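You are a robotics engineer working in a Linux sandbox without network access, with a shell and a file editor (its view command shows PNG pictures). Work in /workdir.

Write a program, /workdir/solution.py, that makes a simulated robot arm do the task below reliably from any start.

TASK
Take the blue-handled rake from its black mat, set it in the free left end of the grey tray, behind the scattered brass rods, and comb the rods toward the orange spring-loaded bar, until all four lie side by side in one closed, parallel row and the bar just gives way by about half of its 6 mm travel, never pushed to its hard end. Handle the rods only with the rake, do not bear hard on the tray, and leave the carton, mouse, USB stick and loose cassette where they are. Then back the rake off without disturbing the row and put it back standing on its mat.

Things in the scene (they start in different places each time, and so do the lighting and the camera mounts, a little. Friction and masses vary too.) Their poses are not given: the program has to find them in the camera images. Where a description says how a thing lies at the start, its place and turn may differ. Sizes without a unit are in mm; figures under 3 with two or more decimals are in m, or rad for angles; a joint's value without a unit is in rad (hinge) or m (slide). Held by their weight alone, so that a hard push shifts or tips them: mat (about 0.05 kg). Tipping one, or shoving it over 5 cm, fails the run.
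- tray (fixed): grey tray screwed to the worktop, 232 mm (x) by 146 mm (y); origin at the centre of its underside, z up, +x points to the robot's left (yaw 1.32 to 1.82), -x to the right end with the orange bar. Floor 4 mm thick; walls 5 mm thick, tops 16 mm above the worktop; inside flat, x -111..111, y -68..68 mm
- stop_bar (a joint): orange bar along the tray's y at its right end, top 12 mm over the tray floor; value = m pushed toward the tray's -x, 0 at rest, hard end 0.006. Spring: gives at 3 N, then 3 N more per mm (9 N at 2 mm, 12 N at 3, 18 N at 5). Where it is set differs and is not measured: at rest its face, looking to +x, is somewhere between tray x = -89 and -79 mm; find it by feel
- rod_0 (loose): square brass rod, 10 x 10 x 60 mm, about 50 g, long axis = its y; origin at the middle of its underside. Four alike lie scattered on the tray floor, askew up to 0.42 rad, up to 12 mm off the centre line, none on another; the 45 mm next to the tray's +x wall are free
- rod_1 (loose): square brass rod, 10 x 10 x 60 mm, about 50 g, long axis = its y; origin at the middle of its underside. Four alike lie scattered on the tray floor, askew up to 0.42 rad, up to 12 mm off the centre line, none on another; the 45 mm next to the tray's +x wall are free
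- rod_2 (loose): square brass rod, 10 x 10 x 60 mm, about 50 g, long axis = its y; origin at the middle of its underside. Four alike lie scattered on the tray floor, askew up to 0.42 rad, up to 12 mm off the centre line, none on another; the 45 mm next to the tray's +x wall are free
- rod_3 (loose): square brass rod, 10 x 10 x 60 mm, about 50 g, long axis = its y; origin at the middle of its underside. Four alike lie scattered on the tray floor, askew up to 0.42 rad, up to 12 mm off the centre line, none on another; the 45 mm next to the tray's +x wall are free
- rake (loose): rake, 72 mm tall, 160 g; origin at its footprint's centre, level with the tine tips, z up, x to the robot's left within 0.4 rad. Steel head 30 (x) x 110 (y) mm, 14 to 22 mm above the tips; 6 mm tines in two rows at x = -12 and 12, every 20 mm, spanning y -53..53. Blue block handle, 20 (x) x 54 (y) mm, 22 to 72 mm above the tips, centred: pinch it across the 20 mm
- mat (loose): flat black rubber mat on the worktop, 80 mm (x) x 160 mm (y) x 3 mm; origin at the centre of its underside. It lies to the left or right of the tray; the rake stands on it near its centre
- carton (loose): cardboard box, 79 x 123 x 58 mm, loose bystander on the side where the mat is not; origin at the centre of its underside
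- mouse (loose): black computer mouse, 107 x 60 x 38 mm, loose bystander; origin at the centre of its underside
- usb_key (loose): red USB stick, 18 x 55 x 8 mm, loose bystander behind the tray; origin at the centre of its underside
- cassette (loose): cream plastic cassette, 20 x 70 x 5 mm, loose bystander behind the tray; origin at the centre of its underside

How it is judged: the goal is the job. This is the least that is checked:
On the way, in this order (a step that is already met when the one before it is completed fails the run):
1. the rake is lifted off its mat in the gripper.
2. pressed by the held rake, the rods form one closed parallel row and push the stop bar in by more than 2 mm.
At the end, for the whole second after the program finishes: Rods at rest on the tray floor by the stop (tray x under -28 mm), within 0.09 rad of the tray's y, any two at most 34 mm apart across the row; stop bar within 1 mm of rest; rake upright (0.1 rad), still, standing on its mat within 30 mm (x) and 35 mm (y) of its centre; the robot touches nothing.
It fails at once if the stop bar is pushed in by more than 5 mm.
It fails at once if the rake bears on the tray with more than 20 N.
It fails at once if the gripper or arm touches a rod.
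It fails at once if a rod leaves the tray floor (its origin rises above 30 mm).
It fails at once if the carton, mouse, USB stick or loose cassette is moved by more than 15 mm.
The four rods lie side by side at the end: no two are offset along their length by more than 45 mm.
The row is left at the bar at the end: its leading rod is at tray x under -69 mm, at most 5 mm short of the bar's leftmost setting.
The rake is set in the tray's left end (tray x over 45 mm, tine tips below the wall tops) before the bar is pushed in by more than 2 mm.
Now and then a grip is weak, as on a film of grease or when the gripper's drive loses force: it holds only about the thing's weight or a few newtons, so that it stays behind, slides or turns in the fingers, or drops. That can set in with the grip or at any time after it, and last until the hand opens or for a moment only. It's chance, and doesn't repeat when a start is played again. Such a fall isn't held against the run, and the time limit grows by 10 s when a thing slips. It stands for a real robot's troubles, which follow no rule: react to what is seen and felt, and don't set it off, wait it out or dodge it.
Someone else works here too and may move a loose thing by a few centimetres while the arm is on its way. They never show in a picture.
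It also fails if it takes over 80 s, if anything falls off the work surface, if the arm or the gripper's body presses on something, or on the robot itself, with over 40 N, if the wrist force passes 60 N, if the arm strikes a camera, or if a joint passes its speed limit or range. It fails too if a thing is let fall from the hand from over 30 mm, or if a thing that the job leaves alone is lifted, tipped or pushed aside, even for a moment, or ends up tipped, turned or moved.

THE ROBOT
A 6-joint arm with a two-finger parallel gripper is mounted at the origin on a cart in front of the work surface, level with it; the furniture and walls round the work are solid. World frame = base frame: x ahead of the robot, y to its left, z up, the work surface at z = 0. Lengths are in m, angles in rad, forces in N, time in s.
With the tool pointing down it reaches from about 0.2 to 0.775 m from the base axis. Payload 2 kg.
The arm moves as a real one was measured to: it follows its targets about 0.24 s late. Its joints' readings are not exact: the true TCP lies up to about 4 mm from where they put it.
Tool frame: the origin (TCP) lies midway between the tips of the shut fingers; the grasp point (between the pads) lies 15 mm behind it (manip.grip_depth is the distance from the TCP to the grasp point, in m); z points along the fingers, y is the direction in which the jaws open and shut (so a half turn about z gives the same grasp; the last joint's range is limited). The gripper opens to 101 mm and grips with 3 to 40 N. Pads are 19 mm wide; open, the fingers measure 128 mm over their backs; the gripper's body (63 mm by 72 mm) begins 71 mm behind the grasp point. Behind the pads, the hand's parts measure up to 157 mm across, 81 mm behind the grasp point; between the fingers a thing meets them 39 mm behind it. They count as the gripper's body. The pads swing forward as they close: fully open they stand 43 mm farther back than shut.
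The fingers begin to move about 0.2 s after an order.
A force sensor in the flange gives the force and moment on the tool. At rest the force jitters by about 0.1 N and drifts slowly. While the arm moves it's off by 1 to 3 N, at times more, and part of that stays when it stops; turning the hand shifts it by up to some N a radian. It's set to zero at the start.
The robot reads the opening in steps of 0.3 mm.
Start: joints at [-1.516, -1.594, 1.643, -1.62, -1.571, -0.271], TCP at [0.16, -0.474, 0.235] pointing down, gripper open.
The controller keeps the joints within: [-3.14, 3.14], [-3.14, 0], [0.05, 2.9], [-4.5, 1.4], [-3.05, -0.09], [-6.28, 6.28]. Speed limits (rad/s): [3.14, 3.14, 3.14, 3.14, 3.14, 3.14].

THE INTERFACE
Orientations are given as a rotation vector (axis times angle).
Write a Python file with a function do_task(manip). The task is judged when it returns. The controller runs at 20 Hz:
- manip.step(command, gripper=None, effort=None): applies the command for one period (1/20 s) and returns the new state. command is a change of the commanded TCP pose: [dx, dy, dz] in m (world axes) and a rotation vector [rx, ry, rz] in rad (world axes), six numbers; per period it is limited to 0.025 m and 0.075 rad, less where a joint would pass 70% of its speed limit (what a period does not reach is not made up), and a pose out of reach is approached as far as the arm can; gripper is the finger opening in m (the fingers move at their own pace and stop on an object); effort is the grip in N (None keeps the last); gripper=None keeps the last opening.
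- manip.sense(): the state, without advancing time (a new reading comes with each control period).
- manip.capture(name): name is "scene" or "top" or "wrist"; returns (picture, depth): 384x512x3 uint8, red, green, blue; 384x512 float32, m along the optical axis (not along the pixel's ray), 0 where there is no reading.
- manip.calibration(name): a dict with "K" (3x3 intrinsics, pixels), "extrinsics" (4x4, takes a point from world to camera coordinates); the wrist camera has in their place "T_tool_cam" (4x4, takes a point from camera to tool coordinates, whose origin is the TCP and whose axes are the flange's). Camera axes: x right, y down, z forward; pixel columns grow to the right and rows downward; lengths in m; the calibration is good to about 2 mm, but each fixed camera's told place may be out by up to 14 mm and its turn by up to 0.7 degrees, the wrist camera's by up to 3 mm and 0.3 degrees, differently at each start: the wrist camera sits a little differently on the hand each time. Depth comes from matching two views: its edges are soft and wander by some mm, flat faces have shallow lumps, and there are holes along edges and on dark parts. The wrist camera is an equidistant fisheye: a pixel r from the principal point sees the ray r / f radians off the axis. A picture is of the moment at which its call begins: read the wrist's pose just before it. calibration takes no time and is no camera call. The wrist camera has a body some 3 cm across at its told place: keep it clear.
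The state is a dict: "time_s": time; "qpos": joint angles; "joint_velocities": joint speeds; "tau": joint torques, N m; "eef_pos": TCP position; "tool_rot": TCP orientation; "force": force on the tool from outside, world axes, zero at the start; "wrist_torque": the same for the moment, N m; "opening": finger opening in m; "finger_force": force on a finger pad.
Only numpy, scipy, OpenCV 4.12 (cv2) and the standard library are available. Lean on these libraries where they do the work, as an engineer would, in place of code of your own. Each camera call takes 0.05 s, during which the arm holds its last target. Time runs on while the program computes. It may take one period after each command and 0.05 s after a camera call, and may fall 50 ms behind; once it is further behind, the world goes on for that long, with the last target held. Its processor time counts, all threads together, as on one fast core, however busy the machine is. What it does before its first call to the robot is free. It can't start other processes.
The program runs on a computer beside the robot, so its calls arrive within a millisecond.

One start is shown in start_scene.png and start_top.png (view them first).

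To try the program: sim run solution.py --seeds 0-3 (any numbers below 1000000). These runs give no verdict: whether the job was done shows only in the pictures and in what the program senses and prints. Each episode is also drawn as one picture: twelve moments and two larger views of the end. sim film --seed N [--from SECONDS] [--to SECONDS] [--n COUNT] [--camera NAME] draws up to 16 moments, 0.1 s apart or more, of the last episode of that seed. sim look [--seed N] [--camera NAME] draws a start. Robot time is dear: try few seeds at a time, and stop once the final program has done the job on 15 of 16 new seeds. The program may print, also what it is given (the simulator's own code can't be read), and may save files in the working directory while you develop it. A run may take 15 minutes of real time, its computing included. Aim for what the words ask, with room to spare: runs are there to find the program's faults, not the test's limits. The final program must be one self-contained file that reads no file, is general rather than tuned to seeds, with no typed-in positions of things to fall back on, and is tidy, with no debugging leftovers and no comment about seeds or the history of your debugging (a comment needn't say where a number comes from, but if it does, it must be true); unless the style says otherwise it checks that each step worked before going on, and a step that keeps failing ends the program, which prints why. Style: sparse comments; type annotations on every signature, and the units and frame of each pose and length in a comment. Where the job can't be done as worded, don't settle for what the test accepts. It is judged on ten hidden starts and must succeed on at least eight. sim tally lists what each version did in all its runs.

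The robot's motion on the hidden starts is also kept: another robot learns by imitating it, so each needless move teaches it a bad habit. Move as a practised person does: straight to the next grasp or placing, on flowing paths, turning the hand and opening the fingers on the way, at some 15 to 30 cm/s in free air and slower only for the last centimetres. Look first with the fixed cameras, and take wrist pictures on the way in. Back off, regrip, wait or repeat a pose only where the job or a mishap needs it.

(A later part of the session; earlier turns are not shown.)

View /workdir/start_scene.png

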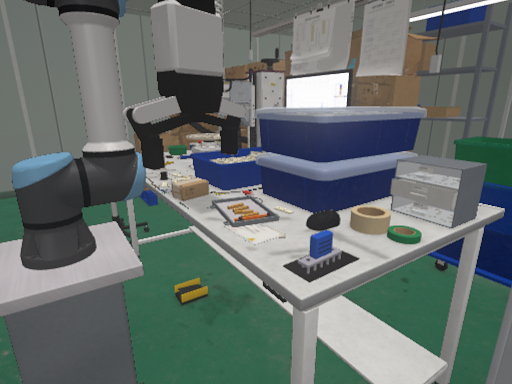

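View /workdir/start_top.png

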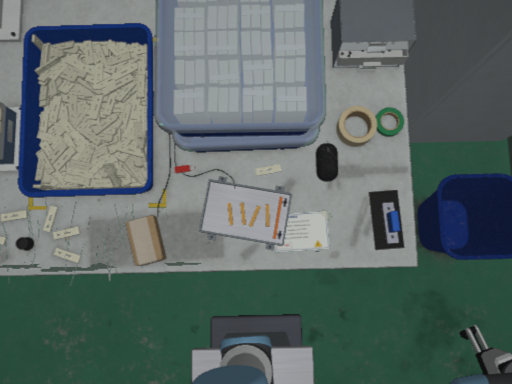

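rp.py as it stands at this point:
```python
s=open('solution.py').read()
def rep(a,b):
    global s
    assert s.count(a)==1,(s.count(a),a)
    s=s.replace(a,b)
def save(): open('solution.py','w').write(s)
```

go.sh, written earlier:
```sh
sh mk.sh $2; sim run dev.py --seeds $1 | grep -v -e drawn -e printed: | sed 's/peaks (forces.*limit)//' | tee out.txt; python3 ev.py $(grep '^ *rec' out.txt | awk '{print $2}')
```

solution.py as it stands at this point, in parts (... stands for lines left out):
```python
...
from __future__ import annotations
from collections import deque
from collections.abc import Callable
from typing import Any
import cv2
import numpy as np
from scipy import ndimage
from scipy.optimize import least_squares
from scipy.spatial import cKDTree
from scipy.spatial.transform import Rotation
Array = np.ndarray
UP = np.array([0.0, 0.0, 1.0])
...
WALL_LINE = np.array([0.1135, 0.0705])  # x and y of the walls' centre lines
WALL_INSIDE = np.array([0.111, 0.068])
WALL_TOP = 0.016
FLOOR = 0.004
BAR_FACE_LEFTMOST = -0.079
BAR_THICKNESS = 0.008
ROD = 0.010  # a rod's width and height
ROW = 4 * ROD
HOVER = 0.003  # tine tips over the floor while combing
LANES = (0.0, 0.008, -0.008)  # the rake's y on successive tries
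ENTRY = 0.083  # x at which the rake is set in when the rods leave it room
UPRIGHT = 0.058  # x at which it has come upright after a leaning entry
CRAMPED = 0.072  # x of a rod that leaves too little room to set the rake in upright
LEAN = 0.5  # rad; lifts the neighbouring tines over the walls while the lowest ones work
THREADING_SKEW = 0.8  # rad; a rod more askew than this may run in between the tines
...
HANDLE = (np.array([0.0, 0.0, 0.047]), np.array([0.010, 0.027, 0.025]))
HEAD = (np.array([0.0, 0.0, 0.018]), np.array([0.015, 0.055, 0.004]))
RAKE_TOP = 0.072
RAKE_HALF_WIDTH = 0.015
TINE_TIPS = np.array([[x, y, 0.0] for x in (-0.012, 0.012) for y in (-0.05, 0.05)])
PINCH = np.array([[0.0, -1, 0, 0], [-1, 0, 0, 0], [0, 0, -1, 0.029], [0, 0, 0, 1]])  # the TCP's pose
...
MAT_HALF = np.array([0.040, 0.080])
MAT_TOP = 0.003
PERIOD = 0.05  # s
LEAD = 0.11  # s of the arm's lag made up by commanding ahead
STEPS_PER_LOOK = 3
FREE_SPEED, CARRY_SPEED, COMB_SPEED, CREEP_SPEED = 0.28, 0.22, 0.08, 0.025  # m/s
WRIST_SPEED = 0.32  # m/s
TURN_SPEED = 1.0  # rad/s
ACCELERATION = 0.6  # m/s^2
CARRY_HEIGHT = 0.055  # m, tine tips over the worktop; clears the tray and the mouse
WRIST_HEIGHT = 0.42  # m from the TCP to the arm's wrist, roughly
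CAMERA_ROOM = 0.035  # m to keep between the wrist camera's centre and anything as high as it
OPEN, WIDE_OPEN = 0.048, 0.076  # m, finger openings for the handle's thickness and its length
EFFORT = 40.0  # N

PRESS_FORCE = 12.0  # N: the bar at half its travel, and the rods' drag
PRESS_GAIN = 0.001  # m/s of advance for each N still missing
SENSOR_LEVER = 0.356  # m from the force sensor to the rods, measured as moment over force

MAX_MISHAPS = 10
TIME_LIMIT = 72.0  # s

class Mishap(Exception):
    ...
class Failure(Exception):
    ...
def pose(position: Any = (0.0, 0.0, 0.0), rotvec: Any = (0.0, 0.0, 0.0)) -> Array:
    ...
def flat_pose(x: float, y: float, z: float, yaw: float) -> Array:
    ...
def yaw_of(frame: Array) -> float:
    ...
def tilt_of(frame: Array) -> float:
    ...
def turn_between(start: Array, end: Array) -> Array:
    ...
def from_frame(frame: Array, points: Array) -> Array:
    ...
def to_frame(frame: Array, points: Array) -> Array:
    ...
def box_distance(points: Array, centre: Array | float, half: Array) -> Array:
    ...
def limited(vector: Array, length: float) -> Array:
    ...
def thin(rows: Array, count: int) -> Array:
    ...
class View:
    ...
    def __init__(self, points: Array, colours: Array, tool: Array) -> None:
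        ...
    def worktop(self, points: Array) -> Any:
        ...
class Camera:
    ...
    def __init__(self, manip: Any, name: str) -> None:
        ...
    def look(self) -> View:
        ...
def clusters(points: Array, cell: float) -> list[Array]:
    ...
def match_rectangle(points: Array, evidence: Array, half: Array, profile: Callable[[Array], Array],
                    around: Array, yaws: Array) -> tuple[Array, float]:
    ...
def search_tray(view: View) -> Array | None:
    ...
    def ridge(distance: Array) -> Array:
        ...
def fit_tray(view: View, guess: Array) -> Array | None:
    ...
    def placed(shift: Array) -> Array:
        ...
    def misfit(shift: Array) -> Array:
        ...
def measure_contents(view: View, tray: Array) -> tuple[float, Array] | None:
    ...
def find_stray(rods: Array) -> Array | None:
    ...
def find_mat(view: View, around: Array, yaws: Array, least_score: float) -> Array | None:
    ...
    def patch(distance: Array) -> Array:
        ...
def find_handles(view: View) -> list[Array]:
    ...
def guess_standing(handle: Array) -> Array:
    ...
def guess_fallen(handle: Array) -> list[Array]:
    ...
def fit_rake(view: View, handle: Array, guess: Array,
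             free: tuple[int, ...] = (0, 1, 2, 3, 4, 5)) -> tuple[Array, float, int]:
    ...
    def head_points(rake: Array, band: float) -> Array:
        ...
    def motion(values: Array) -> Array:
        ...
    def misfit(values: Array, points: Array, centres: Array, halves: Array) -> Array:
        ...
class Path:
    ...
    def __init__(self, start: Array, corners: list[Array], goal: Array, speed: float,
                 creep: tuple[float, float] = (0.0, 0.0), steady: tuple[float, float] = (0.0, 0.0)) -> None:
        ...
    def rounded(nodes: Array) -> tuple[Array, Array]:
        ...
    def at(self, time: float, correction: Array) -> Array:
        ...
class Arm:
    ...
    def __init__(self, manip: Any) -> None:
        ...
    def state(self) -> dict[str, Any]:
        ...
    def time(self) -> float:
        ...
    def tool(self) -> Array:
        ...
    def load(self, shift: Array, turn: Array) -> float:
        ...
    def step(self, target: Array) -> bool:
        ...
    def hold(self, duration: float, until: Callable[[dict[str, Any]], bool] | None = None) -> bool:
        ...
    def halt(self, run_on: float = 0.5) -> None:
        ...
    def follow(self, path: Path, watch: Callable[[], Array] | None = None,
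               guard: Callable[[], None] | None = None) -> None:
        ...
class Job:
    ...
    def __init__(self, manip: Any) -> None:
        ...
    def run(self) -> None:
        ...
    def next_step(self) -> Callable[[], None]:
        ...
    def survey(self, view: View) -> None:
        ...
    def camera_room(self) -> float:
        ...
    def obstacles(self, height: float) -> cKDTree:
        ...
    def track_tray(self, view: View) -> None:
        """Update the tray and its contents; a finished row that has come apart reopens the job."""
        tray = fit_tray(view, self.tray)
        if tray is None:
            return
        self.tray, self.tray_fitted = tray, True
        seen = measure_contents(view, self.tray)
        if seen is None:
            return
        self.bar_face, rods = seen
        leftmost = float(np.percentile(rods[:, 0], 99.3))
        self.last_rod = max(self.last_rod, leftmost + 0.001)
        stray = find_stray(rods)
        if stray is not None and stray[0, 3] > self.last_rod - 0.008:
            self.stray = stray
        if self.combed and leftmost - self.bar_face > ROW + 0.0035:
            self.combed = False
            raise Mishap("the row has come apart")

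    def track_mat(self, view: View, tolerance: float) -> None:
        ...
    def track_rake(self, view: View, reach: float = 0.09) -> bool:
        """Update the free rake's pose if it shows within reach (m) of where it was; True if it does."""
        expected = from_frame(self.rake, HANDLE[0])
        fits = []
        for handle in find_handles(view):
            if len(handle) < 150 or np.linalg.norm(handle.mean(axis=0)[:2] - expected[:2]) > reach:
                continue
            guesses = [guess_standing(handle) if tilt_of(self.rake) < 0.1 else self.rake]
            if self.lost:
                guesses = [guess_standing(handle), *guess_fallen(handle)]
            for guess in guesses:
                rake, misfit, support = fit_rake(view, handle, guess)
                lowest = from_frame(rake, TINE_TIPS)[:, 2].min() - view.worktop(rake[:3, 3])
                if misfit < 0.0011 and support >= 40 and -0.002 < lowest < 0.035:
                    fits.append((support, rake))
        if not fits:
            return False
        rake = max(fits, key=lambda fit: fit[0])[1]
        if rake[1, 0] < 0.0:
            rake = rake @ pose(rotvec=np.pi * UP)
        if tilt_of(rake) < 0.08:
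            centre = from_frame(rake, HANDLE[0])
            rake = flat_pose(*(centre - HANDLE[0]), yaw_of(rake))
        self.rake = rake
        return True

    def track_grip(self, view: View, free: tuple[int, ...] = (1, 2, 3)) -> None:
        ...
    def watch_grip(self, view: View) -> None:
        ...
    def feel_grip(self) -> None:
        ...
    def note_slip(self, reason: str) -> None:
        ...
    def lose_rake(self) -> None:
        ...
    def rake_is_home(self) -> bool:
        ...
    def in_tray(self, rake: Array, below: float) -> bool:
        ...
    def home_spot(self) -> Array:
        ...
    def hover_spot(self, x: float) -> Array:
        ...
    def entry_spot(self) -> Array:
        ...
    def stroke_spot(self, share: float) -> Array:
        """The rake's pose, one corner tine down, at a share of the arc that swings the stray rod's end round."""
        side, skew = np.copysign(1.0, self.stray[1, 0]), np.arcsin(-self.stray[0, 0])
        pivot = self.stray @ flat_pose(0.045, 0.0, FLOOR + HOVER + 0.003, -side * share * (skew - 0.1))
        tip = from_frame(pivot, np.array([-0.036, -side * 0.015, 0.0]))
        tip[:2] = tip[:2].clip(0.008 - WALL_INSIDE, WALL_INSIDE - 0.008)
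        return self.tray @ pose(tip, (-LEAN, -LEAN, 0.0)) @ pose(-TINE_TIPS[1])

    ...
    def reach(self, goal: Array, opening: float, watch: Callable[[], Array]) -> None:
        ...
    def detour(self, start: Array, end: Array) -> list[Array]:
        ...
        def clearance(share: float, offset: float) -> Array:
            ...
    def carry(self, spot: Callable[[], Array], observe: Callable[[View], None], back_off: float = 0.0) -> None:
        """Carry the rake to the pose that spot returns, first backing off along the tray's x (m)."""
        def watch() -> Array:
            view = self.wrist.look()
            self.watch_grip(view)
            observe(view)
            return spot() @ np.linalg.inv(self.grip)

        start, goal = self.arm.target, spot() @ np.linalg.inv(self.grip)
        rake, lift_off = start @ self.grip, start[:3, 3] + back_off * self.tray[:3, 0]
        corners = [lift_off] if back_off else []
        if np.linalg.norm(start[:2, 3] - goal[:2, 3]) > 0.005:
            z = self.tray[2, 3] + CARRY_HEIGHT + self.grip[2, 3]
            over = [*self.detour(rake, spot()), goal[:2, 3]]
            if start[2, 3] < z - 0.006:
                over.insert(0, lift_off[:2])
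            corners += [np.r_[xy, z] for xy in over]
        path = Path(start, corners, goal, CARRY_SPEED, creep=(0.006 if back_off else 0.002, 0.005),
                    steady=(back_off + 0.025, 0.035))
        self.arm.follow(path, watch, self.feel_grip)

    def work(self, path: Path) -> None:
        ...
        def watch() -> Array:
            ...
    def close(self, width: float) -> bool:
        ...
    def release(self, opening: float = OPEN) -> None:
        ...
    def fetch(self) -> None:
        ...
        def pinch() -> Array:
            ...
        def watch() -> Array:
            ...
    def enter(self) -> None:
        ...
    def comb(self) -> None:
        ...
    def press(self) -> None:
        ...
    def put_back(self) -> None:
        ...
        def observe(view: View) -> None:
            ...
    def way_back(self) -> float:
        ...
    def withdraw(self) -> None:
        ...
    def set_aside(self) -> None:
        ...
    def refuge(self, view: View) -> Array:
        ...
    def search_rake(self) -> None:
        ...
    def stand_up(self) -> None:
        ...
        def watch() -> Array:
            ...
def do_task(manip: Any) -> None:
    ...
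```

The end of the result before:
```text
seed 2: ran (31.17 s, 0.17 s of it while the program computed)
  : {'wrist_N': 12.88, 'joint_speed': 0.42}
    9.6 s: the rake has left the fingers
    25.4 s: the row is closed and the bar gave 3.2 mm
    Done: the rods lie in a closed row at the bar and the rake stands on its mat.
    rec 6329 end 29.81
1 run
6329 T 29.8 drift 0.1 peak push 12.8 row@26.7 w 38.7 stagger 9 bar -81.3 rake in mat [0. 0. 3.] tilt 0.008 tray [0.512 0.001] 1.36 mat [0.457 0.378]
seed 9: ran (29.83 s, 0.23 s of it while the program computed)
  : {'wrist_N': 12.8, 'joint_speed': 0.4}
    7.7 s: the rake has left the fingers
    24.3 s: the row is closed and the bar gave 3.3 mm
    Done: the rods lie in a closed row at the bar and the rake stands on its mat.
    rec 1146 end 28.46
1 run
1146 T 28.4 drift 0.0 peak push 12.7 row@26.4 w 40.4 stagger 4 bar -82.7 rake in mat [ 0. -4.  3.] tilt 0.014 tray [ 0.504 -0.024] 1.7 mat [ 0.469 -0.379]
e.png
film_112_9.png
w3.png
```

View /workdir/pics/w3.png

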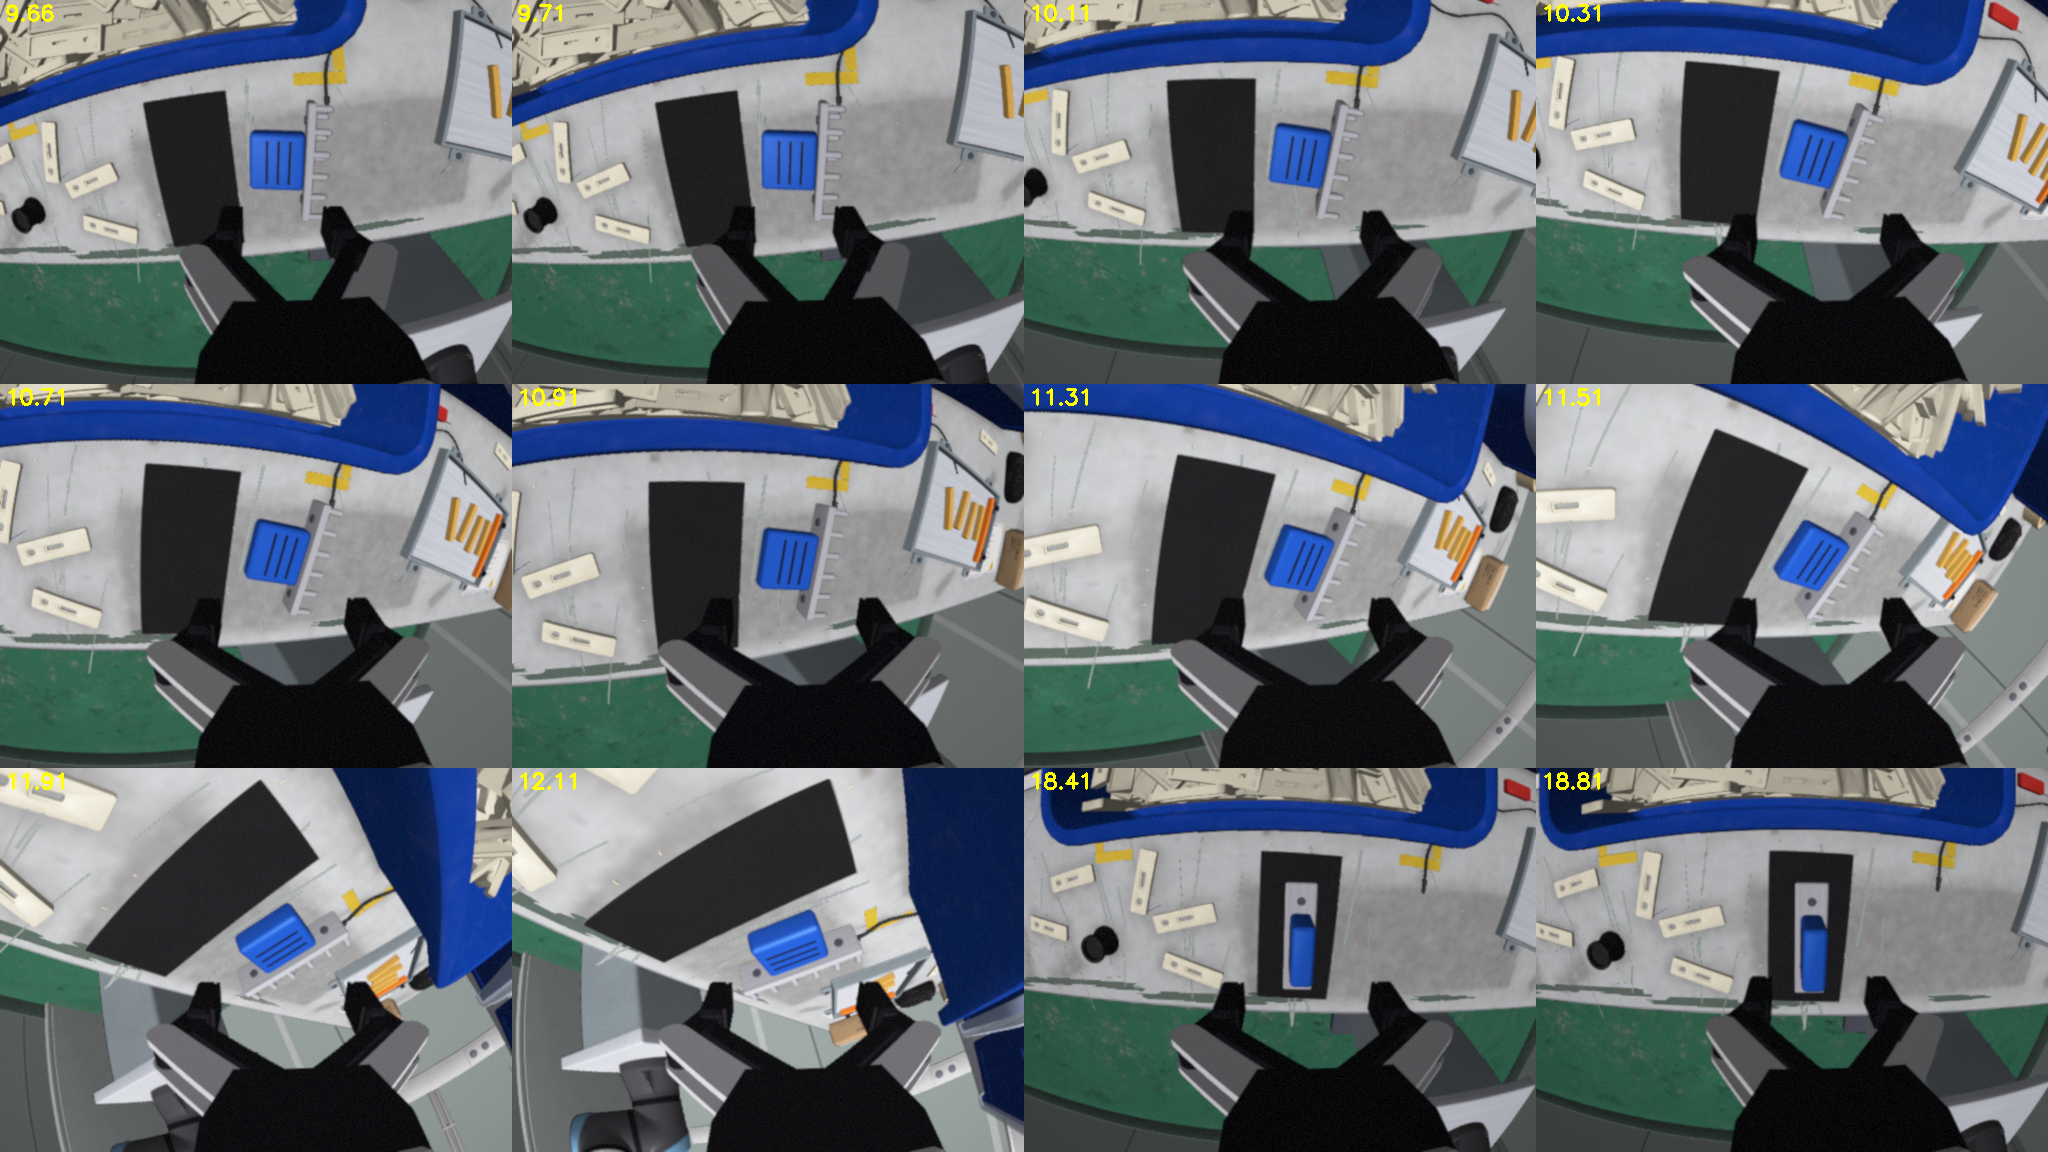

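```bash
cd /workdir; python3 - <<'E'
from rp import *
rep("if misfit < 0.0011 and support >= 40 and -0.002 < lowest < 0.035:","if misfit < 0.0011 and -0.002 < lowest < 0.035 and (support >= 40 or tilt_of(rake) < 0.1):")
rep('''        if self.combed and leftmost - self.bar_face > ROW + 0.0035:
''','''        distance = np.linalg.norm(to_frame(self.tray, view.tool[:3, 3])[:2] - (self.bar_face, 0.0))
        if self.combed and leftmost - self.bar_face > ROW + 0.003 + 0.01 * distance:
''')
rep("        if np.linalg.norm(start[:2, 3] - goal[:2, 3]) > 0.005:","        if np.linalg.norm(start[:2, 3] - goal[:2, 3]) > 0.005 or np.linalg.norm(turn_between(start, goal)) > 0.3:")
rep("PRESS_FORCE = 12.0  # N: the bar at half its travel, and the rods' drag","PRESS_FORCE = 12.0  # N: the bar at half its travel")
save()
E
awk 'length>120{print FILENAME": "FNR}' solution.py; wc -l solution.py; sed -n '/^# Moving/,$p' solution.py
```

```text
1054 solution.py
# Moving

class Path:
    """A timed TCP path between two poses by way of corners (m, world), which it rounds off.

    It creeps over the first and last stretches named in creep (m), and turns the hand only between
    the first and last stretches named in steady (m).
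    """

    def __init__(self, start: Array, corners: list[Array], goal: Array, speed: float,
                 creep: tuple[float, float] = (0.0, 0.0), steady: tuple[float, float] = (0.0, 0.0)) -> None:
        self.start, self.goal, self.turn = start, goal, turn_between(start, goal)
        s, line = self.rounded(np.array([start[:3, 3], *corners, goal[:3, 3]]))

        bend = np.linalg.norm(np.gradient(np.gradient(line, s, axis=0), s, axis=0), axis=1)
        v = np.minimum(speed, np.sqrt(ACCELERATION / (bend + 1e-6)))
        v[(s < creep[0]) | (s > s[-1] - creep[1])] = CREEP_SPEED
        v[[0, -1]] = 0.0
        ramp = 2 * ACCELERATION * s
        v = np.sqrt(np.minimum(np.minimum.accumulate(v**2 - ramp) + ramp,
                               np.minimum.accumulate((v**2 + ramp)[::-1])[::-1] - ramp).clip(0.0))
        times = np.r_[0.0, np.cumsum(2 * np.diff(s) / (v[1:] + v[:-1]))]

        turning = np.interp([min(steady[0], 0.4 * s[-1]), s[-1] - min(steady[1], 0.4 * s[-1])], s, times)
        turned = np.interp(times, turning, (0.0, 1.0))
        wrist_way = from_frame(goal, -WRIST_HEIGHT * UP) - from_frame(start, -WRIST_HEIGHT * UP)
        needed = max(np.linalg.norm(self.turn) / TURN_SPEED, np.linalg.norm(wrist_way) / WRIST_SPEED)
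        times += turned * max(0.0, needed - np.ptp(turning)) + PERIOD

        self.under_way, self.duration = turning[0] + PERIOD, times[-1] + PERIOD  # s
        self.times, tick = np.linspace(0.0, self.duration, 500, retstep=True)
        track = np.stack([np.interp(self.times, times, column) for column in np.c_[line, turned].T], axis=1)
        smooth = ndimage.gaussian_filter1d(track, PERIOD / tick, axis=0, mode="nearest")
        self.track = smooth + LEAD * np.gradient(smooth, tick, axis=0)
        self.track[-1] = track[-1]

    @staticmethod
    def rounded(nodes: Array) -> tuple[Array, Array]:
        """Evenly spaced arc lengths (m) and points (m, world) along a polyline with its corners rounded."""
        legs = np.diff(nodes, axis=0)
        lengths = np.linalg.norm(legs, axis=1) + 1e-9
        radii = np.r_[0.0, np.minimum(1.4 * np.minimum(lengths[:-1], lengths[1:]), 0.085), 0.0]
        cuts = np.c_[radii[:-1], radii[1:]] / lengths[:, None]  # the share of each leg's ends that is rounded
        cuts *= 0.85 / cuts.sum(axis=1, keepdims=True).clip(0.85)
        u = np.linspace(0.0, 1.0, 60)[:, None]
        pieces = [nodes[:1]]
        for i in range(1, len(nodes) - 1):
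            pieces.append(nodes[i] - cuts[i - 1, 1] * legs[i - 1] * (1 - u)**2 + cuts[i, 0] * legs[i] * u**2)
        line = np.concatenate([*pieces, nodes[-1:]])
        along = np.r_[0.0, np.cumsum(np.linalg.norm(np.diff(line, axis=0), axis=1) + 1e-7)]
        s = np.linspace(0.0, along[-1], 400)
        return s, np.stack([np.interp(s, along, column) for column in line.T], axis=1)

    def at(self, time: float, correction: Array) -> Array:
        """Pose to command at a time (s), shifted (m, world) and turned (rad, world) by the correction."""
        *position, turned = (np.interp(time, self.times, column) for column in self.track.T)
        result = pose(rotvec=correction[3:]) @ pose(rotvec=turned * self.turn) @ self.start
        result[:3, 3] = position + correction[:3]
        return result


class Arm:
    """The arm and its gripper."""

    def __init__(self, manip: Any) -> None:
        self.manip = manip
        self.target = self.tool  # the TCP pose last commanded
        self.opening = self.state["opening"]  # m, last commanded

    @property
    def state(self) -> dict[str, Any]:
        return self.manip.sense()

    @property
    def time(self) -> float:
        return self.state["time_s"]

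    @property
    def tool(self) -> Array:
        """The TCP's measured pose."""
        state = self.state
        return pose(state["eef_pos"], state["tool_rot"])

    def load(self, shift: Array, turn: Array) -> float:
        """The share of a period's travel that a TCP shift (m, world) and turn (rad, world) take up.

        The controller drops what a period does not reach, so steps must keep clear of the joints' limits.
        """
        lever = -WRIST_HEIGHT * self.target[:3, 2]
        (x, y, _), sweep = self.target[:3, 3] + lever, shift + np.cross(turn, lever)
        base = (x * sweep[1] - y * sweep[0]) / (x * x + y * y)
        wrist = np.linalg.norm(turn - base * UP) + np.linalg.norm(sweep)
        return max(np.linalg.norm(shift) / 0.024, np.linalg.norm(turn) / 0.072,
                   np.linalg.norm(sweep) / 0.024, abs(base) / 0.095, wrist / 0.105)

    def step(self, target: Array) -> bool:
        """Command one period's move toward a TCP pose; True if that was all of the way."""
        if self.time > TIME_LIMIT:
            raise Failure("out of time")
        shift, turn = target[:3, 3] - self.target[:3, 3], turn_between(self.target, target)
        shift, turn = np.array([shift, turn]) / max(1.0, self.load(shift, turn))
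        self.manip.step(np.r_[shift, turn], gripper=self.opening, effort=EFFORT)
        position = self.target[:3, 3] + shift
        self.target = pose(rotvec=turn) @ self.target
        self.target[:3, 3] = position
        return np.allclose(self.target, target, atol=1e-6)

    def hold(self, duration: float, until: Callable[[dict[str, Any]], bool] | None = None) -> bool:
        """Keep still for a time (s) or until the state meets a condition; True if it did."""
        for _ in range(round(duration / PERIOD)):
            if until and until(self.state):
                return True
            self.step(self.target)
        return False

    def halt(self, run_on: float = 0.5) -> None:
        """Stop after a share of the way that has been commanded and not yet travelled."""
        tool = self.tool
        stop = pose(rotvec=run_on * turn_between(tool, self.target)) @ tool
        stop[:3, 3] = tool[:3, 3] + run_on * (self.target[:3, 3] - tool[:3, 3])
        while not self.step(stop):
            pass

    def follow(self, path: Path, watch: Callable[[], Array] | None = None,
               guard: Callable[[], None] | None = None) -> None:
        """Follow a path. watch takes a picture and returns the TCP's goal pose; guard runs each period."""
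        goal, correction = path.goal, np.zeros(6)
        forces = deque([self.state["force"]], maxlen=8)
        began, clock, steps = self.time - PERIOD, 0.0, 0
        while True:
            elapsed = self.time - began - clock
            clock += elapsed
            left = path.duration - clock
            owed = np.r_[goal[:3, 3] - path.goal[:3, 3], turn_between(path.goal, goal)] - correction
            if left < 0.8 and (np.linalg.norm(owed[:2]) > 0.009 or np.linalg.norm(owed[3:]) > 0.25):
                raise Mishap("the goal moved at the last moment")
            if clock > path.under_way:
                correction += owed * min(1.0, elapsed / max(left - 0.9, 0.2))
            wanted = path.at(clock, correction)
            if self.step(wanted) and left <= 0.0:
                return
            if np.linalg.norm(wanted[:3, 3] - self.target[:3, 3]) > 0.015:
                began += PERIOD / 2
            jolt = self.state["force"] - np.median(forces, axis=0)
            forces.append(self.state["force"])
            if jolt[2] > 7.0 or np.linalg.norm(jolt) > 18.0:
                self.halt(run_on=-0.2)
                self.hold(0.5)
                self.target = self.tool
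                raise Mishap("the hand bumped into something")
            if guard:
                guard()
            steps += 1
            if watch and steps % STEPS_PER_LOOK == 0 and left > 0.15:
                goal = watch()


# The job

class Job:
    """What is known of the scene, and the steps of the job."""

    def __init__(self, manip: Any) -> None:
        self.arm = Arm(manip)
        self.wrist = Camera(manip, "wrist")
        self.tray, self.mat, self.rake = np.eye(4), np.eye(4), np.eye(4)  # poses
        self.clutter = np.zeros((0, 3))  # m: world x, y counted from the tray's centre, and height
        self.bar_face = BAR_FACE_LEFTMOST  # m, tray x
        self.last_rod = BAR_FACE_LEFTMOST  # m, tray x that no rod has been seen beyond
        self.stray: Array | None = None  # see find_stray
        self.pinch = PINCH.copy()  # the TCP's pose in the rake's frame
        self.grip: Array | None = None  # the held rake's pose in the tool frame
        self.first_grip = np.eye(4)  # the same, as the fingers closed
        self.tray_fitted = self.slipping = self.lost = self.set_in = self.combed = self.done = False
        self.jams = 0
        self.survey(Camera(manip, "top").look())

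    def run(self) -> None:
        mishaps = 0
        while not self.done:
            try:
                self.next_step()()
            except Mishap as mishap:
                self.arm.halt()
                print(f"{self.arm.time:.1f} s: {mishap}")
                mishaps += 1
                if mishaps > MAX_MISHAPS:
                    raise Failure(f"too many mishaps, the last: {mishap}") from mishap

    def next_step(self) -> Callable[[], None]:
        if self.grip is not None:
            if self.slipping:
                return self.set_aside
            if self.combed:
                return self.put_back
            behind_rods = self.set_in and self.stray is None and self.in_tray(self.arm.target @ self.grip, FLOOR + ROD)
            return self.comb if behind_rods else self.enter
        if self.lost:
            return self.search_rake
        if tilt_of(self.rake) > 0.8:
            return self.stand_up
        return self.withdraw if self.combed and self.rake_is_home() else self.fetch

    # Keeping track

    def survey(self, view: View) -> None:
        """Find the tray, the rake and its mat from above."""
        tray = search_tray(view)
        if tray is None:
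            raise Failure("the tray was not found")
        for handle in find_handles(view):
            rake = guess_standing(handle)
            mat = find_mat(view, rake[:3, 3], np.pi / 2 + np.linspace(-0.5, 0.5, 11), 0.55)
            if mat is not None:
                break
        else:
            raise Failure("no rake was found on a mat")
        others = np.linalg.norm(view.points[:, :2] - rake[:2, 3], axis=1) > 0.065
        self.clutter = np.c_[view.points[:, :2] - tray[:2, 3], view.height][others & (view.height > 0.012)]
        mat[2, 3], rake[2, 3] = 0.0, MAT_TOP
        self.tray, self.mat, self.rake = tray, mat, rake
        if self.camera_room() < CAMERA_ROOM:
            self.pinch = PINCH @ pose(rotvec=np.pi * UP)

    def camera_room(self) -> float:
        """The least distance (m) from the wrist camera to anything tall, over the whole job."""
        camera = self.pinch @ self.wrist.calibration["T_tool_cam"]
        spots = (self.rake, self.entry_spot(), self.hover_spot(self.bar_face + ROW), self.home_spot())
        stations = np.array([(spot @ camera)[:2, 3] for spot in spots])
        way = np.linspace(stations[:-1], stations[1:], 30)
        return float(self.obstacles(camera[2, 3] - 0.03).query(way)[0].min())

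    def obstacles(self, height: float) -> cKDTree:
        """World x, y (m) of what stands higher than a height (m), placed by way of the tray."""
        points = self.clutter[self.clutter[:, 2] > height, :2]
        points = points[np.abs(points).max(axis=1) < 0.55]
        return cKDTree(points + self.tray[:2, 3], balanced_tree=False)

    def track_tray(self, view: View) -> None:
        """Update the tray and its contents; a finished row that has come apart reopens the job."""
        tray = fit_tray(view, self.tray)
        if tray is None:
            return
        self.tray, self.tray_fitted = tray, True
        seen = measure_contents(view, self.tray)
        if seen is None:
            return
        self.bar_face, rods = seen
        leftmost = float(np.percentile(rods[:, 0], 99.3))
        self.last_rod = max(self.last_rod, leftmost + 0.001)
        stray = find_stray(rods)
        if stray is not None and stray[0, 3] > self.last_rod - 0.008:
            self.stray = stray
        distance = np.linalg.norm(to_frame(self.tray, view.tool[:3, 3])[:2] - (self.bar_face, 0.0))
        if self.combed and leftmost - self.bar_face > ROW + 0.003 + 0.01 * distance:
            self.combed = False
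            raise Mishap("the row has come apart")

    def track_mat(self, view: View, tolerance: float) -> None:
        """Update the mat's height, and its place if that is off by more than a tolerance (m)."""
        if np.linalg.norm(view.tool[:2, 3] - self.mat[:2, 3]) > 0.25:
            return
        mat = find_mat(view, self.mat[:3, 3], yaw_of(self.mat) + np.linspace(-0.24, 0.24, 7), 0.75)
        if mat is not None and np.abs(mat[:2, 3] - self.mat[:2, 3]).max() >= tolerance:
            self.mat = mat
        self.mat[2, 3] = view.worktop(self.mat[:3, 3])

    def track_rake(self, view: View, reach: float = 0.09) -> bool:
        """Update the free rake's pose if it shows within reach (m) of where it was; True if it does."""
        expected = from_frame(self.rake, HANDLE[0])
        fits = []
        for handle in find_handles(view):
            if len(handle) < 150 or np.linalg.norm(handle.mean(axis=0)[:2] - expected[:2]) > reach:
                continue
            guesses = [guess_standing(handle) if tilt_of(self.rake) < 0.1 else self.rake]
            if self.lost:
                guesses = [guess_standing(handle), *guess_fallen(handle)]
            for guess in guesses:
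                rake, misfit, support = fit_rake(view, handle, guess)
                lowest = from_frame(rake, TINE_TIPS)[:, 2].min() - view.worktop(rake[:3, 3])
                if misfit < 0.0011 and -0.002 < lowest < 0.035 and (support >= 40 or tilt_of(rake) < 0.1):
                    fits.append((support, rake))
        if not fits:
            return False
        rake = max(fits, key=lambda fit: fit[0])[1]
        if rake[1, 0] < 0.0:
            rake = rake @ pose(rotvec=np.pi * UP)
        if tilt_of(rake) < 0.08:
            centre = from_frame(rake, HANDLE[0])
            rake = flat_pose(*(centre - HANDLE[0]), yaw_of(rake))
        self.rake = rake
        return True

    def track_grip(self, view: View, free: tuple[int, ...] = (1, 2, 3)) -> None:
        """Update the rake's pose in the hand, where the pads leave it free to slide and to swing."""
        guess = view.tool @ self.grip
        blue = to_frame(guess, view.points[view.blue])
        blue = blue[(np.abs(blue[:, 0]) < 0.016) & (np.abs(blue[:, 1]) < 0.045) & (np.abs(blue[:, 2] - 0.03) < 0.06)]
        if len(blue) < 150:
            self.lose_rake()
        rake, misfit, _ = fit_rake(view, from_frame(guess, blue),
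< truncated lines 303-381 >
    def detour(self, start: Array, end: Array) -> list[Array]:
        """A world x, y (m) to pass between two rake poses, if anything tall is near the straight way."""
        tall = self.obstacles(CARRY_HEIGHT - 0.01)
        a, b = start[:2, 3], end[:2, 3]
        sideways = np.array([a[1] - b[1], b[0] - a[0]]) / (np.linalg.norm(b - a) + 1e-9)
        u = np.linspace(0.0, 1.0, 25)
        yaws = yaw_of(start) + u * (yaw_of(end) - yaw_of(start))
        arms = np.c_[-np.sin(yaws), np.cos(yaws)] * np.linspace(-0.05, 0.05, 5)[:, None, None]

        def clearance(share: float, offset: float) -> Array:
            centres = a + np.outer(u, b - a) + np.outer(np.interp(u, (0.0, share, 1.0), (0.0, offset, 0.0)), sideways)
            return tall.query(centres + arms, distance_upper_bound=0.04)[0].min(axis=0).clip(max=0.04)

        straight = clearance(0.5, 0.0)
        wanted = min(straight[0], straight[-1]) - 0.003
        options = [(share, sign * offset) for offset in (0.0, 0.015, 0.03, 0.045, 0.06)
                   for sign in (1, -1) for share in (0.5, 0.7, 0.3)]
        share, offset = max(options, key=lambda option: min(clearance(*option).min(), wanted))
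        return [a + share * (b - a) + offset * sideways] if offset else []

    def carry(self, spot: Callable[[], Array], observe: Callable[[View], None], back_off: float = 0.0) -> None:
        """Carry the rake to the pose that spot returns, first backing off along the tray's x (m)."""
        def watch() -> Array:
            view = self.wrist.look()
            self.watch_grip(view)
            observe(view)
            return spot() @ np.linalg.inv(self.grip)

        start, goal = self.arm.target, spot() @ np.linalg.inv(self.grip)
        rake, lift_off = start @ self.grip, start[:3, 3] + back_off * self.tray[:3, 0]
        corners = [lift_off] if back_off else []
        if np.linalg.norm(start[:2, 3] - goal[:2, 3]) > 0.005 or np.linalg.norm(turn_between(start, goal)) > 0.3:
            z = self.tray[2, 3] + CARRY_HEIGHT + self.grip[2, 3]
            over = [*self.detour(rake, spot()), goal[:2, 3]]
            if start[2, 3] < z - 0.006:
                over.insert(0, lift_off[:2])
            corners += [np.r_[xy, z] for xy in over]
        path = Path(start, corners, goal, CARRY_SPEED, creep=(0.006 if back_off else 0.002, 0.005),
                    steady=(back_off + 0.025, 0.035))
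        self.arm.follow(path, watch, self.feel_grip)

    def work(self, path: Path) -> None:
        """Follow a short path in the tray, minding the grip."""
        def watch() -> Array:
            self.watch_grip(self.wrist.look())
            return path.goal

        self.arm.follow(path, watch, self.feel_grip)

    def close(self, width: float) -> bool:
        """Close the fingers; True if they hold something of about the width (m) firmly."""
        self.arm.opening = 0.0
        firm = self.arm.hold(1.0, lambda state: state["finger_force"] > 0.7 * EFFORT)
        return firm and abs(self.arm.state["opening"] - width) < 0.004

    def release(self, opening: float = OPEN) -> None:
        """Open the fingers to a width (m)."""
        self.arm.opening = opening
        self.grip = None
        if not self.arm.hold(1.5, lambda state: state["opening"] > opening - 0.012):
            raise Mishap("the fingers did not open")

    # Steps

    def fetch(self) -> None:
        """Pinch the standing rake's handle."""
        def pinch() -> Array:
            return self.rake @ pose(0.025 * tilt_of(self.rake) * UP) @ self.pinch

        def watch() -> Array:
            nonlocal last_seen
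            view = self.wrist.look()
            self.track_tray(view)
            if self.track_rake(view):
                last_seen = self.arm.time
                self.track_mat(view, 0.0)
            elif self.arm.time - last_seen > 0.5 and np.linalg.norm(view.tool[:3, 3] - pinch()[:3, 3]) < 0.15:
                self.lost = True
                raise Mishap("the rake is not where it was")
            return pinch()

        last_seen = self.arm.time
        self.reach(pinch(), OPEN, watch)
        if not self.close(2 * HANDLE[1][0]):
            self.lost = True
            raise Mishap("the fingers did not get a firm hold")
        view = self.wrist.look()
        self.grip = np.linalg.inv(pinch()) @ self.rake
        self.track_grip(view, free=(0, 1, 2, 3))
        self.pinch[0, 3] = np.linalg.inv(self.grip)[0, 3]
        self.first_grip, self.slipping = self.grip, False

    def enter(self) -> None:
        """Set the rake in the tray's left end and leave it upright behind the rods."""
        self.carry(self.entry_spot, self.track_tray)
        if not self.tray_fitted:
            raise Failure("the wrist camera did not find the tray")
        start, to_tool = self.arm.target, np.linalg.inv(self.grip)
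        if self.stray is not None:
            *arc, goal = (self.stroke_spot(share) @ to_tool for share in (0.25, 0.5, 0.75, 1.0))
            self.stray, self.last_rod = None, to_frame(self.tray, from_frame(goal @ self.grip, TINE_TIPS[1]))[0]
            self.work(Path(start, [spot[:3, 3] for spot in arc], goal, COMB_SPEED / 2))
            return
        if tilt_of(start @ self.grip) > LEAN / 2:
            nudged = start[:3, 3] - 0.028 * self.tray[:3, 0]
            self.work(Path(start, [nudged], self.hover_spot(UPRIGHT) @ to_tool, COMB_SPEED / 2, steady=(0.018, 0.0)))
            self.last_rod = UPRIGHT - RAKE_HALF_WIDTH
        self.set_in = True

    def comb(self) -> None:
        """Press the rods against the bar, and check the row; back off from a jam."""
        start = self.arm.target
        x = to_frame(self.tray, (start @ self.grip)[:3, 3])[0]
        level = self.hover_spot(min(x + 0.006, ENTRY)) @ np.linalg.inv(self.grip)
        off_lane = np.abs(to_frame(self.hover_spot(x), from_frame(start @ self.grip, TINE_TIPS)) - TINE_TIPS)
        if (off_lane > (0.003, 0.003, 0.0015)).any():
            self.work(Path(start, [], level, CREEP_SPEED, steady=(0.003, 0.0)))
        self.press()

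        view = self.wrist.look()
        self.watch_grip(view)
        seen = measure_contents(view, self.tray)
        if seen is None:
            raise Mishap("the row cannot be seen")
        give, width = self.bar_face - seen[0], to_frame(self.tray, self.rake[:3, 3])[0] - RAKE_HALF_WIDTH - seen[0]
        if width > ROW + 0.003 or give < 0.002:
            self.jams += 1
            start = self.arm.target
            self.work(Path(start, [], pose(0.045 * self.tray[:3, 0]) @ start, COMB_SPEED, creep=(0.006, 0.0)))
            self.track_tray(self.wrist.look())
            raise Mishap(f"the row is {width * 1e3:.0f} mm wide and the bar gave {give * 1e3:.1f} mm")
        print(f"{self.arm.time:.1f} s: the row is closed and the bar gave {give * 1e3:.1f} mm")
        self.combed, self.last_rod = True, self.bar_face + ROW

    def press(self) -> None:
        """Sweep along the tray, slow down where the row should close, and stop by feel."""
        start, ahead, across = self.arm.target, -self.tray[:3, 0], self.tray[:3, 1]
        front = to_frame(self.tray, (start @ self.grip)[:3, 3])[0] - RAKE_HALF_WIDTH  # m, tray x
        tare = self.arm.state
        travel, speed, steps, last = 0.0, 0.0, 0, self.arm.time - PERIOD
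        while True:
            state = self.arm.state
            # The moment reads the push far more steadily than the force, which only backs it up.
            push = max((tare["wrist_torque"] - state["wrist_torque"]) @ across / SENSOR_LEVER,
                       (tare["force"] - state["force"]) @ ahead - 3.0)
            if push > PRESS_FORCE - 0.7:
                break
            travelled = (state["eef_pos"] - start[:3, 3]) @ ahead
            free_way, self.last_rod = front - self.bar_face - ROW, front - travelled
            if travelled > free_way + 0.007 or state["time_s"] > tare["time_s"] + 8.0:
                raise Mishap("the bar does not push back as it should")

            wanted = PRESS_GAIN * (PRESS_FORCE + 1.0 - push)
            if push < 3.5:
                wanted += max(0.0, free_way - travel - 0.003) / 0.25
            else:
                travel = min(travel, travelled + 0.005)
            elapsed, last = state["time_s"] - last, state["time_s"]
            speed = min(wanted, COMB_SPEED, speed + ACCELERATION * elapsed / 2)
            travel += speed * elapsed
            self.arm.step(pose(travel * ahead) @ start)
            self.feel_grip()
            steps += 1
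            if steps % STEPS_PER_LOOK == 0:
                view = self.wrist.look()
                self.watch_grip(view)
                seen = measure_contents(view, self.tray)
                if seen is not None and push < 2.0 and travelled < free_way - 0.001:
                    self.bar_face = seen[0]
        self.arm.hold(2 * PERIOD)

    def put_back(self) -> None:
        """Let the bar come back, lift the rake out and stand it on its mat."""
        def observe(view: View) -> None:
            self.track_tray(view)
            self.track_mat(view, 0.009)

        self.carry(self.home_spot, observe, back_off=self.way_back())
        self.rake = self.home_spot()
        self.release()

    def way_back(self) -> float:
        """How far (m) along the tray's x the held rake must go to stand well clear of the row."""
        x, y, z = to_frame(self.tray, (self.arm.target @ self.grip)[:3, 3])
        gap = x - RAKE_HALF_WIDTH - (self.bar_face + ROW)
        return 0.012 - gap if z < FLOOR + ROD and abs(y) < WALL_INSIDE[1] and -0.012 < gap < 0.004 else 0.0

    def withdraw(self) -> None:
        """Lift the open hand off the rake and see that all is in order."""
        start = self.arm.target
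        rise = max(0.0, self.rake[2, 3] + RAKE_TOP + 0.025 - start[2, 3])
        self.arm.follow(Path(start, [], pose(-rise * start[:3, 2]) @ start, CARRY_SPEED))
        view = self.wrist.look()
        self.track_tray(view)
        self.track_mat(view, 0.009)
        self.lost = not self.track_rake(view)
        if self.lost or not self.rake_is_home():
            raise Mishap("the rake is not standing on its mat")
        self.done = True

    # Recovering

    def set_aside(self) -> None:
        """Let a slipping rake go just over the nearest flat place, so as to grip it afresh."""
        start = self.arm.target
        if self.way_back():
            self.arm.follow(Path(start, [], pose(self.way_back() * self.tray[:3, 0]) @ start, CREEP_SPEED))
        self.arm.hold(5 * PERIOD)
        view = self.wrist.look()
        self.track_grip(view)
        spot = self.refuge(view) @ pose(0.002 * UP)
        if from_frame(self.rake, TINE_TIPS)[:, 2].min() > spot[2, 3] + 0.002:
            self.carry(lambda: spot, self.track_tray)
        self.lost = True
        self.release()

    def refuge(self, view: View) -> Array:
        """The nearest pose in which the held rake can stand firmly."""
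        below = flat_pose(*self.rake[:2, 3], view.worktop(self.rake[:3, 3]), yaw_of(self.rake))
        tips = from_frame(below, TINE_TIPS)
        if self.in_tray(below, FLOOR):
            return below @ pose(FLOOR * UP)
        on_mat = box_distance(to_frame(self.mat, tips)[:, :2], 0.0, MAT_HALF) < 0.0
        if on_mat.all():
            return below @ pose(MAT_TOP * UP)
        by_tray = box_distance(to_frame(self.tray, tips)[:, :2], 0.0, WALL_LINE).min() < 0.025
        if not (on_mat.any() or by_tray or self.obstacles(0.012).query(tips[:, :2])[0].min() < 0.03):
            return below
        places = [self.home_spot()]
        if self.last_rod < CRAMPED and self.stray is None:
            places.append(self.entry_spot() @ pose(-HOVER * UP))
        return min(places, key=lambda place: np.linalg.norm(place[:2, 3] - below[:2, 3]))

    def search_rake(self) -> None:
        """Find the rake however it lies, from higher up if it does not show from here."""
        self.release(max(OPEN, self.arm.opening))
        self.arm.hold(2 * PERIOD)
        lookouts = [flat_pose(self.rake[0, 3] + shift, self.rake[1, 3], 0.14, np.pi / 2) @ self.pinch
                    for shift in (-0.03, -0.1)]
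        while not self.track_rake(view := self.wrist.look(), reach=0.25):
            if not lookouts:
                raise Failure("the rake cannot be found")
            start, goal = self.arm.target, lookouts.pop(0)
            rise = [np.r_[start[:2, 3], goal[2, 3]]] if start[2, 3] < goal[2, 3] - 0.03 else []
            self.arm.follow(Path(start, rise, goal, CARRY_SPEED, steady=(0.05, 0.0)))
        self.lost = False
        self.track_tray(view)

    def stand_up(self) -> None:
        """Take a fallen rake by its handle's narrow sides, with the hand aslant, and stand it on its mat."""
        def watch() -> Array:
            nonlocal ground
            view = self.wrist.look()
            if self.track_rake(view):
                low = view.points[(view.height < 0.02) & ~view.blue]
                _, y, z = to_frame(self.rake, low).T
                ground = low[(np.abs(np.abs(y) - 0.042) < 0.012) & (np.abs(z - 0.055) < 0.02), 2].max(initial=ground)
            side = np.copysign(1.0, self.rake[2, 0])
            tips = HANDLE[0].copy()  # m, rake frame: between the pads' tips, which stand short of the TCP
            tips[0] = side * max(0.0, ground + 0.009 - from_frame(self.rake, tips)[2])
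            slanted = self.rake @ pose(tips, (0.0, np.pi + side * np.pi / 4, 0.0))
            options = (slanted @ pose(0.008 * UP, turn * UP) for turn in (0.0, np.pi))
            return min(options, key=lambda option: np.linalg.norm(turn_between(first, option)))

        first, ground = self.arm.target, self.tray[2, 3]  # ground: world z (m) of what lies under the fingers
        self.reach(watch(), WIDE_OPEN, watch)
        held = self.close(2 * HANDLE[1][1])
        view = self.wrist.look()
        self.track_rake(view)
        self.lost = True
        if not held:
            raise Mishap("the fingers did not get hold of the fallen rake")
        start = self.arm.target
        spots = (self.home_spot() @ pose(0.001 * UP, turn * UP) @ np.linalg.inv(self.rake) @ view.tool
                 for turn in (0.0, np.pi))
        goal = min(spots, key=lambda spot: np.linalg.norm(turn_between(start, spot)))
        corners = [np.r_[place[:2, 3], goal[2, 3] + 0.08] for place in (start, goal)]
        self.arm.follow(Path(start, corners, goal, CARRY_SPEED, creep=(0.002, 0.008), steady=(0.05, 0.04)))
        self.rake = self.home_spot()
        self.release(WIDE_OPEN)
        above = self.rake @ pose(0.09 * UP) @ self.pinch
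        self.arm.follow(Path(goal, [goal[:3, 3] + 0.08 * UP], above, CARRY_SPEED, steady=(0.04, 0.0)))


def do_task(manip: Any) -> None:
    try:
        Job(manip).run()
    except (Failure, Mishap) as failure:
        print(f"Stopped: {failure}")
    else:
        print("Done: the rods lie in a closed row at the bar and the rake stands on its mat.")
```

```bash
cd /workdir; python3 - <<'E'
from rp import *
import rp
a=rp.s.index("    def comb("); b=rp.s.index("    def press(")
rep(rp.s[a:b],'''    def comb(self) -> None:
        """Press the rods against the bar and check the row; back off if it did not close."""
        rake = self.arm.target @ self.grip
        x = to_frame(self.tray, rake[:3, 3])[0]  # m, tray x
        off_lane = np.abs(to_frame(self.hover_spot(x), from_frame(rake, TINE_TIPS)) - TINE_TIPS)  # m
        if (off_lane > (0.003, 0.003, 0.0015)).any():
            level = self.hover_spot(min(x + 0.006, ENTRY)) @ np.linalg.inv(self.grip)
            self.work(Path(self.arm.target, [], level, CREEP_SPEED, steady=(0.003, 0.0)))
        self.press()

        view = self.wrist.look()
        self.watch_grip(view)
        face, _ = measure_contents(view, self.tray) or (self.bar_face, None)  # m, tray x
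        give, width = self.bar_face - face, to_frame(self.tray, self.rake[:3, 3])[0] - RAKE_HALF_WIDTH - face
        if width > ROW + 0.003 or give < 0.002:
            self.jams += 1
            start = self.arm.target
            self.work(Path(start, [], pose(0.045 * self.tray[:3, 0]) @ start, COMB_SPEED, creep=(0.006, 0.0)))
            self.track_tray(self.wrist.look())
            raise Mishap(f"the row is {width * 1e3:.0f} mm wide and the bar was seen to give {give * 1e3:.1f} mm")
        print(f"{self.arm.time:.1f} s: the row is closed and the bar gave {give * 1e3:.1f} mm")
        self.combed, self.last_rod = True, self.bar_face + ROW

''')
rep('''            if push > PRESS_FORCE - 0.7:
                break
            travelled = (state["eef_pos"] - start[:3, 3]) @ ahead
            free_way, self.last_rod = front - self.bar_face - ROW, front - travelled
            if travelled > free_way + 0.007 or state["time_s"] > tare["time_s"] + 8.0:
                raise Mishap("the bar does not push back as it should")
''','''            travelled = (state["eef_pos"] - start[:3, 3]) @ ahead  # m
            free_way = front - self.bar_face - ROW  # m from the start until the row meets the bar
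            self.last_rod = front - travelled
            if push > PRESS_FORCE - 0.7 or travelled > free_way + 0.006 or state["time_s"] > tare["time_s"] + 8.0:
                break
''')
rep("        travel, speed, steps, last = 0.0, 0.0, 0, self.arm.time - PERIOD\n","        travel, speed = 0.0, 0.0  # m and m/s, as commanded\n        steps, last = 0, self.arm.time - PERIOD\n")
rep("        lever = -WRIST_HEIGHT * self.target[:3, 2]\n","        lever = -WRIST_HEIGHT * self.target[:3, 2]  # m, world\n")
rep("/ (x * x + y * y)\n        wrist = np.linalg.norm(turn - base * UP) + np.linalg.norm(sweep)\n","/ (x * x + y * y)  # rad\n        wrist = np.linalg.norm(turn - base * UP) + np.linalg.norm(sweep)  # rad; the elbow adds about 1 rad per m\n")
rep("        tip = from_frame(pivot, np.array([-0.036, -side * 0.015, 0.0]))\n","        tip = from_frame(pivot, np.array([-0.036, -side * 0.015, 0.0]))  # m, tray frame\n")
rep("-side * share * (skew - 0.1))\n","-side * share * (skew - 0.1))  # tray frame\n")
rep("        self.stray: Array | None = None  # see find_stray","        self.stray: Array | None = None  # a stray rod's pose in the tray frame, from find_stray")
rep("z = self.tray[2, 3] + CARRY_HEIGHT + self.grip[2, 3]\n","z = self.tray[2, 3] + CARRY_HEIGHT + self.grip[2, 3]  # m, the TCP's world z\n")
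rep("            nudged = start[:3, 3] - 0.028 * self.tray[:3, 0]\n","            nudged = start[:3, 3] - 0.028 * self.tray[:3, 0]  # m, world\n")
rep('''    def track_rake(self, view: View, reach''','''    def track_rake(self, view: View, reach''')
save()
E
awk 'length>120{print FILENAME": "FNR}' solution.py; grep -c . solution.py; for s in 109-110 112 144 131 105; do sh go.sh $s | grep -v -e ' run$' -e Done -e '^ *rec'; done
```

```text
893
seed 109: ran (16.61 s, 0.06 s of it while the program computed)
  : {'wrist_N': 12.61, 'joint_speed': 0.32}
    10.9 s: the row is closed and the bar gave 3.2 mm
seed 110: ran (14.83 s, 0.08 s of it while the program computed)
  : {'wrist_N': 12.71, 'joint_speed': 0.27}
    9.4 s: the row is closed and the bar gave 3.2 mm
544 T 15.3 drift 0.0 peak push 12.6 row@12.3 w 38.1 stagger 3 bar -81.6 rake in mat [0. 0. 3.] tilt 0.011 tray [ 0.472 -0.007] 1.48 mat [0.454 0.354]
7456 T 13.4 drift 0.1 peak push 12.0 row@11.8 w 41.3 stagger 23 bar -87.5 rake in mat [0. 0. 3.] tilt 0.014 tray [ 0.505 -0.016] 1.56 mat [ 0.474 -0.331]
seed 112: ran (15.3 s, 0.1 s of it while the program computed)
  : {'wrist_N': 12.36, 'joint_speed': 0.18}
    9.6 s: the row is closed and the bar gave 3.1 mm
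4314 T 13.9 drift 0.0 peak push 12.5 row@11.5 w 38.3 stagger 33 bar -89.4 rake in mat [0. 0. 3.] tilt 0.007 tray [0.509 0.018] 1.33 mat [ 0.462 -0.392]
seed 144: ran (16.45 s)
  : {'wrist_N': 12.58, 'joint_speed': 0.31}
    10.8 s: the row is closed and the bar gave 3.3 mm
1772 T 15.1 drift 0.0 peak push 12.6 row@12.2 w 38.7 stagger 14 bar -85.0 rake in mat [0. 4. 3.] tilt 0.015 tray [ 0.473 -0.005] 1.36 mat [0.46  0.345]
seed 131: ran (15.58 s, 0.13 s of it while the program computed)
  : {'wrist_N': 12.32, 'joint_speed': 0.48}
    10.3 s: the row is closed and the bar gave 3.0 mm
3327 T 14.2 drift 0.1 peak push 12.4 row@11.7 w 37.6 stagger 3 bar -86.8 rake in mat [0. 4. 2.] tilt 0.011 tray [ 0.52  -0.029] 1.39 mat [0.465 0.227]
seed 105: ran (15.18 s, 0.08 s of it while the program computed)
  : {'wrist_N': 12.48, 'joint_speed': 0.31}
    9.8 s: the row is closed and the bar gave 3.5 mm
4417 T 13.8 drift 0.1 peak push 12.7 row@11.1 w 38.9 stagger 6 bar -83.1 rake in mat [ 4. -0.  2.] tilt 0.014 tray [0.538 0.011] 1.57 mat [0.452 0.305]
```

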